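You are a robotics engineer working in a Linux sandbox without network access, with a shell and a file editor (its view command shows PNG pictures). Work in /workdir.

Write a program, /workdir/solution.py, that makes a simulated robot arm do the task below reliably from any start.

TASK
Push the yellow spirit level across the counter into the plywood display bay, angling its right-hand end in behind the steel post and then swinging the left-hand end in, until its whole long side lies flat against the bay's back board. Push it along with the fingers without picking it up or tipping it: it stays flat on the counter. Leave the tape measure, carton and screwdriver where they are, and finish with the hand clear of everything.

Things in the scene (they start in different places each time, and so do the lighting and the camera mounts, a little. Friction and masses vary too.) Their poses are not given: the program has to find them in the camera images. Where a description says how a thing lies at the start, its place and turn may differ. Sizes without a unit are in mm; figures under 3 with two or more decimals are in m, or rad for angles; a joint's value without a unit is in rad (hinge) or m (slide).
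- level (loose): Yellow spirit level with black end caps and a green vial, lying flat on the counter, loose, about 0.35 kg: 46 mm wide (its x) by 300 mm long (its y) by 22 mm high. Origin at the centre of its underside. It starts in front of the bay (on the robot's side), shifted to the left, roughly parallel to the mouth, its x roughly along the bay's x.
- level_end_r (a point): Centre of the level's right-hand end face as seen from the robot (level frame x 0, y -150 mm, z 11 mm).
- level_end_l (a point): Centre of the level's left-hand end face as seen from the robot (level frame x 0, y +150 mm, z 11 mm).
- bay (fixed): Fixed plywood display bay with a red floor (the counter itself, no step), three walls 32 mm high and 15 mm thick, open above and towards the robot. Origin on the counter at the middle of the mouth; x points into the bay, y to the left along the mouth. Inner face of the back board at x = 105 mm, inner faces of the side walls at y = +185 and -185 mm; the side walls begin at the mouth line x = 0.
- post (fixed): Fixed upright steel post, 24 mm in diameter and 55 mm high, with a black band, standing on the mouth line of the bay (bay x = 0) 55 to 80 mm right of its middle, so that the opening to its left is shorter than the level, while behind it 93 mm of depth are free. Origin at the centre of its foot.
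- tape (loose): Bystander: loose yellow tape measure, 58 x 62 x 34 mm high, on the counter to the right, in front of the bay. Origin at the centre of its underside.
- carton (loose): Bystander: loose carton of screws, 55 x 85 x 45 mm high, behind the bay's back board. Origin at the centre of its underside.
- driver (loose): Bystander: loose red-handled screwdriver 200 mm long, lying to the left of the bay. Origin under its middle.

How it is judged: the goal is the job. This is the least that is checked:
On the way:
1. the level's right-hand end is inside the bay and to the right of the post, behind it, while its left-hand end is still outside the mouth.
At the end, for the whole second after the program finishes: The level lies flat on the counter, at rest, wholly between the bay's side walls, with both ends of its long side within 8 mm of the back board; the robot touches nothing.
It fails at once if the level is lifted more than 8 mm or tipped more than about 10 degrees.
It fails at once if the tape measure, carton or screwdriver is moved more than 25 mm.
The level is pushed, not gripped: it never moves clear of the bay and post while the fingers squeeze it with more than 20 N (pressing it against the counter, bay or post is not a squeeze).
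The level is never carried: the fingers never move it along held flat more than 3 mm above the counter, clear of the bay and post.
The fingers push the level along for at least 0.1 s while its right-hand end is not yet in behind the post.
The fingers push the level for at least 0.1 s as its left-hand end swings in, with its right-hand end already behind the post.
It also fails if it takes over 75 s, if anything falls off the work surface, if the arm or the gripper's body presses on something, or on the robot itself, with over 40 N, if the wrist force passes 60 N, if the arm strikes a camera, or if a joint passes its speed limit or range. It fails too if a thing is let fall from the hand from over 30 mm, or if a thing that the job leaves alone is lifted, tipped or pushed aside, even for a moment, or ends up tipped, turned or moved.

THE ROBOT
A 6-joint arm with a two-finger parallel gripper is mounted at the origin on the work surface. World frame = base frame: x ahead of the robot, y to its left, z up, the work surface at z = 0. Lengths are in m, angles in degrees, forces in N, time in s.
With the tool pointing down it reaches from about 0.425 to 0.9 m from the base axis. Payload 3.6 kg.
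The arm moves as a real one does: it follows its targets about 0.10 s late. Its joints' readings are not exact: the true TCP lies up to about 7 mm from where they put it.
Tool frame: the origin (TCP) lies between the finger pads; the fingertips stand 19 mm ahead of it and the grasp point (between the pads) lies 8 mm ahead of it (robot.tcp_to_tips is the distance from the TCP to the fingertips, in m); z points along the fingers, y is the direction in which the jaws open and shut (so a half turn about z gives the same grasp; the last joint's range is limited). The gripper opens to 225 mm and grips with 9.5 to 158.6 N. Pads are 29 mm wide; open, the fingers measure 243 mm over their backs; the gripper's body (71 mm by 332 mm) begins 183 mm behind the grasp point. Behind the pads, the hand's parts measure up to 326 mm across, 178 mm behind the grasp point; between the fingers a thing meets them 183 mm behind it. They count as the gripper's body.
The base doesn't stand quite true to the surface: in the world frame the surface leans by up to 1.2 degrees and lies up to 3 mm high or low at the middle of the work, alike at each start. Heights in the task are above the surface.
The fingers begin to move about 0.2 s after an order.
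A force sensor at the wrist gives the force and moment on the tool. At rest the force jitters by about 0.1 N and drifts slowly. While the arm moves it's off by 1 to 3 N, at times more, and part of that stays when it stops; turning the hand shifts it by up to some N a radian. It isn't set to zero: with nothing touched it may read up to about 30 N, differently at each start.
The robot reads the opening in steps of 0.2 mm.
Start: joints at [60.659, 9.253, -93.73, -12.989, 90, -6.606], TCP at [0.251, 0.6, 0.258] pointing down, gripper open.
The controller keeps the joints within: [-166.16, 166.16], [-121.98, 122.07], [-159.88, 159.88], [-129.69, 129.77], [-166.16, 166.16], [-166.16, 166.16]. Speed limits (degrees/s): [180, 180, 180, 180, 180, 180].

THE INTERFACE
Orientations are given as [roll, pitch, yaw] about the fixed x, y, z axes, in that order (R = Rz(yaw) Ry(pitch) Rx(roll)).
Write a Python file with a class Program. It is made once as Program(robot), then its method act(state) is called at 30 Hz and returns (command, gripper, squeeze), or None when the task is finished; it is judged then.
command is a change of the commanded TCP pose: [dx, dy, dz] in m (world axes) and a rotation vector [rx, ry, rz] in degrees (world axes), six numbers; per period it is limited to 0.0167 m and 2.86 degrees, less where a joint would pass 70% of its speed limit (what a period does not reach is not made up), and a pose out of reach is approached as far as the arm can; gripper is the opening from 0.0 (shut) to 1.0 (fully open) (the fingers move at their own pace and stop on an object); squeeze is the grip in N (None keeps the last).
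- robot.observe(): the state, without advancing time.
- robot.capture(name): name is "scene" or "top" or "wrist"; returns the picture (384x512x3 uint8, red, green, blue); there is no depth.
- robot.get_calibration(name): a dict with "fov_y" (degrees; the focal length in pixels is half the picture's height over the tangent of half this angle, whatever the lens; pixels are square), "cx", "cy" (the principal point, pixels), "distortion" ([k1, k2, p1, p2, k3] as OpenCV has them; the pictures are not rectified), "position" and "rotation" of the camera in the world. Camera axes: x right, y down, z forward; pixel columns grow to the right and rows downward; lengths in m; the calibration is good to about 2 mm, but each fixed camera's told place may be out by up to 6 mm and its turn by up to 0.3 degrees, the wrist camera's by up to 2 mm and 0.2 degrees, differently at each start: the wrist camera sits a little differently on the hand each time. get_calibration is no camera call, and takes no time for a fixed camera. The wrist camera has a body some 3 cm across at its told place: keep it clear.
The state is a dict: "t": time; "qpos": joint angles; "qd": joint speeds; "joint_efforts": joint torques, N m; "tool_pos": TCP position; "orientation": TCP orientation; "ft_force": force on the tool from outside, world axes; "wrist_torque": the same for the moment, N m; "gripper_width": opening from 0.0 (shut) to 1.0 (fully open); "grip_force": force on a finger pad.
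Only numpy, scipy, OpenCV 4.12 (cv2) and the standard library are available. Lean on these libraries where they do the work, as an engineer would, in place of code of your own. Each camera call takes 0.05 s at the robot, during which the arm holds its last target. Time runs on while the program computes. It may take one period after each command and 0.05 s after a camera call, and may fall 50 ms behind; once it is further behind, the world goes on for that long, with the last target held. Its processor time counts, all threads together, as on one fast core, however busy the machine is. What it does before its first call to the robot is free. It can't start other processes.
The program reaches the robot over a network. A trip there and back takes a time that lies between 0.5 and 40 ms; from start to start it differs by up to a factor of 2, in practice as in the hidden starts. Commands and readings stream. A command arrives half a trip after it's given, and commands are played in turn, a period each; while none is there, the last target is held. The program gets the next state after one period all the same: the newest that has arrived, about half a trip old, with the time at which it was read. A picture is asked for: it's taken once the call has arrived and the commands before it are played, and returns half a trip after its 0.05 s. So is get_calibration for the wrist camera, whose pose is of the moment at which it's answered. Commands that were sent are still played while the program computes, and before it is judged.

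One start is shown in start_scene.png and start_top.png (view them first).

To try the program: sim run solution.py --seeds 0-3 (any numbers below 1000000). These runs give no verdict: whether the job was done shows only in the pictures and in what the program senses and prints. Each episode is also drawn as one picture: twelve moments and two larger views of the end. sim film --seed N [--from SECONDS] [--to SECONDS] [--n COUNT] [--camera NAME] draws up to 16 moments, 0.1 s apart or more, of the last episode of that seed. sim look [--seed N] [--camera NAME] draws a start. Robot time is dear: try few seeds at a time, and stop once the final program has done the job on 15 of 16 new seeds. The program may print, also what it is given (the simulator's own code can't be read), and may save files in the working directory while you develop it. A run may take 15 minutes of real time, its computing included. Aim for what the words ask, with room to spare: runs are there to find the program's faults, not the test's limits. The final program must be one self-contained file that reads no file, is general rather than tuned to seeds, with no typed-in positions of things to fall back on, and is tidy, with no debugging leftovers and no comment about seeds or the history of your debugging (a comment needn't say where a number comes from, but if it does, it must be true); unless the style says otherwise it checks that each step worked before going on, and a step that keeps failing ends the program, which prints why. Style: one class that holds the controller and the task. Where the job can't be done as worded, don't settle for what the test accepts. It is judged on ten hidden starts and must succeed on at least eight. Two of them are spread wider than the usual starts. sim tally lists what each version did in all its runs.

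View /workdir/start_scene.png

View /workdir/start_top.png

```bash
cd /workdir; ls -la; sim --help; sim run --help; sim look --help; sim film --help; nproc; python3 -V
```

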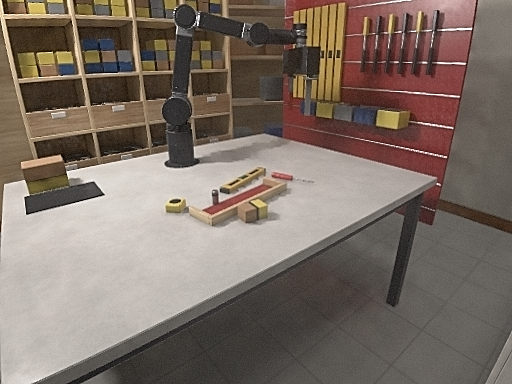

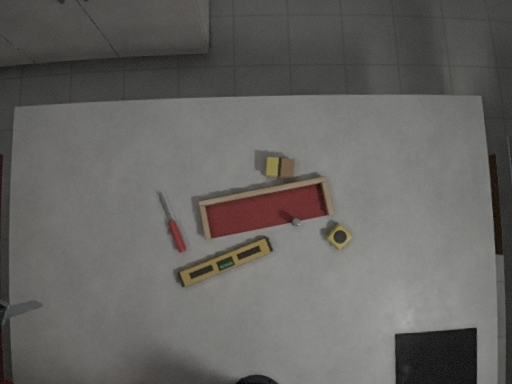

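```text
total 548
drwxr-xr-x  3 agent agent   4096 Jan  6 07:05 .
drwxr-xr-x 23 root  root    4096 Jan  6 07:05 ..
drwxr-xr-x  2 agent agent   4096 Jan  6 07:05 pics
-rw-r--r--  1 agent agent 322225 Jan  1  1970 start_scene.png
-rw-r--r--  1 agent agent 223845 Jan  1  1970 start_top.png
usage: sim [-h] {run,look,film,tally} ...

positional arguments:
  {run,look,film,tally}

options:
  -h, --help            show this help message and exit
usage: sim run [-h] [--seeds SEEDS] [--film] program

positional arguments:
  program

options:
  -h, --help     show this help message and exit
  --seeds SEEDS
  --film
usage: sim look [-h] [--seed SEED] [--camera CAMERA]

options:
  -h, --help       show this help message and exit
  --seed SEED
  --camera CAMERA
usage: sim film [-h] [--seed SEED] [--from START] [--to STOP] [--n N]
                [--camera CAMERA]

options:
  -h, --help       show this help message and exit
  --seed SEED
  --from START
  --to STOP
  --n N
  --camera CAMERA
4
Python 3.13.15
```

```bash
cd /workdir; sim look --seed 1 --camera wrist; sim look --seed 1 --camera top; sim look --seed 2 --camera top; sim look --seed 3; ls pics; sim tally; python3 -c "import cv2,scipy,numpy;print(cv2.__version__,scipy.__version__,numpy.__version__)"; python3 -c "import matplotlib"
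```

```text
picture: /workdir/pics/look_1.png
picture: /workdir/pics/look_2.png
picture: /workdir/pics/look_3.png
picture: /workdir/pics/look_4.png
look_1.png
look_2.png
look_3.png
look_4.png
no runs yet
4.12.0 1.16.1 2.3.5
Traceback (most recent call last):
  File "<string>", line 1, in <module>
    import matplotlib
ModuleNotFoundError: No module named 'matplotlib'
```

View /workdir/pics/look_1.png

View /workdir/pics/look_2.png

View /workdir/pics/look_3.png

View /workdir/pics/look_4.png

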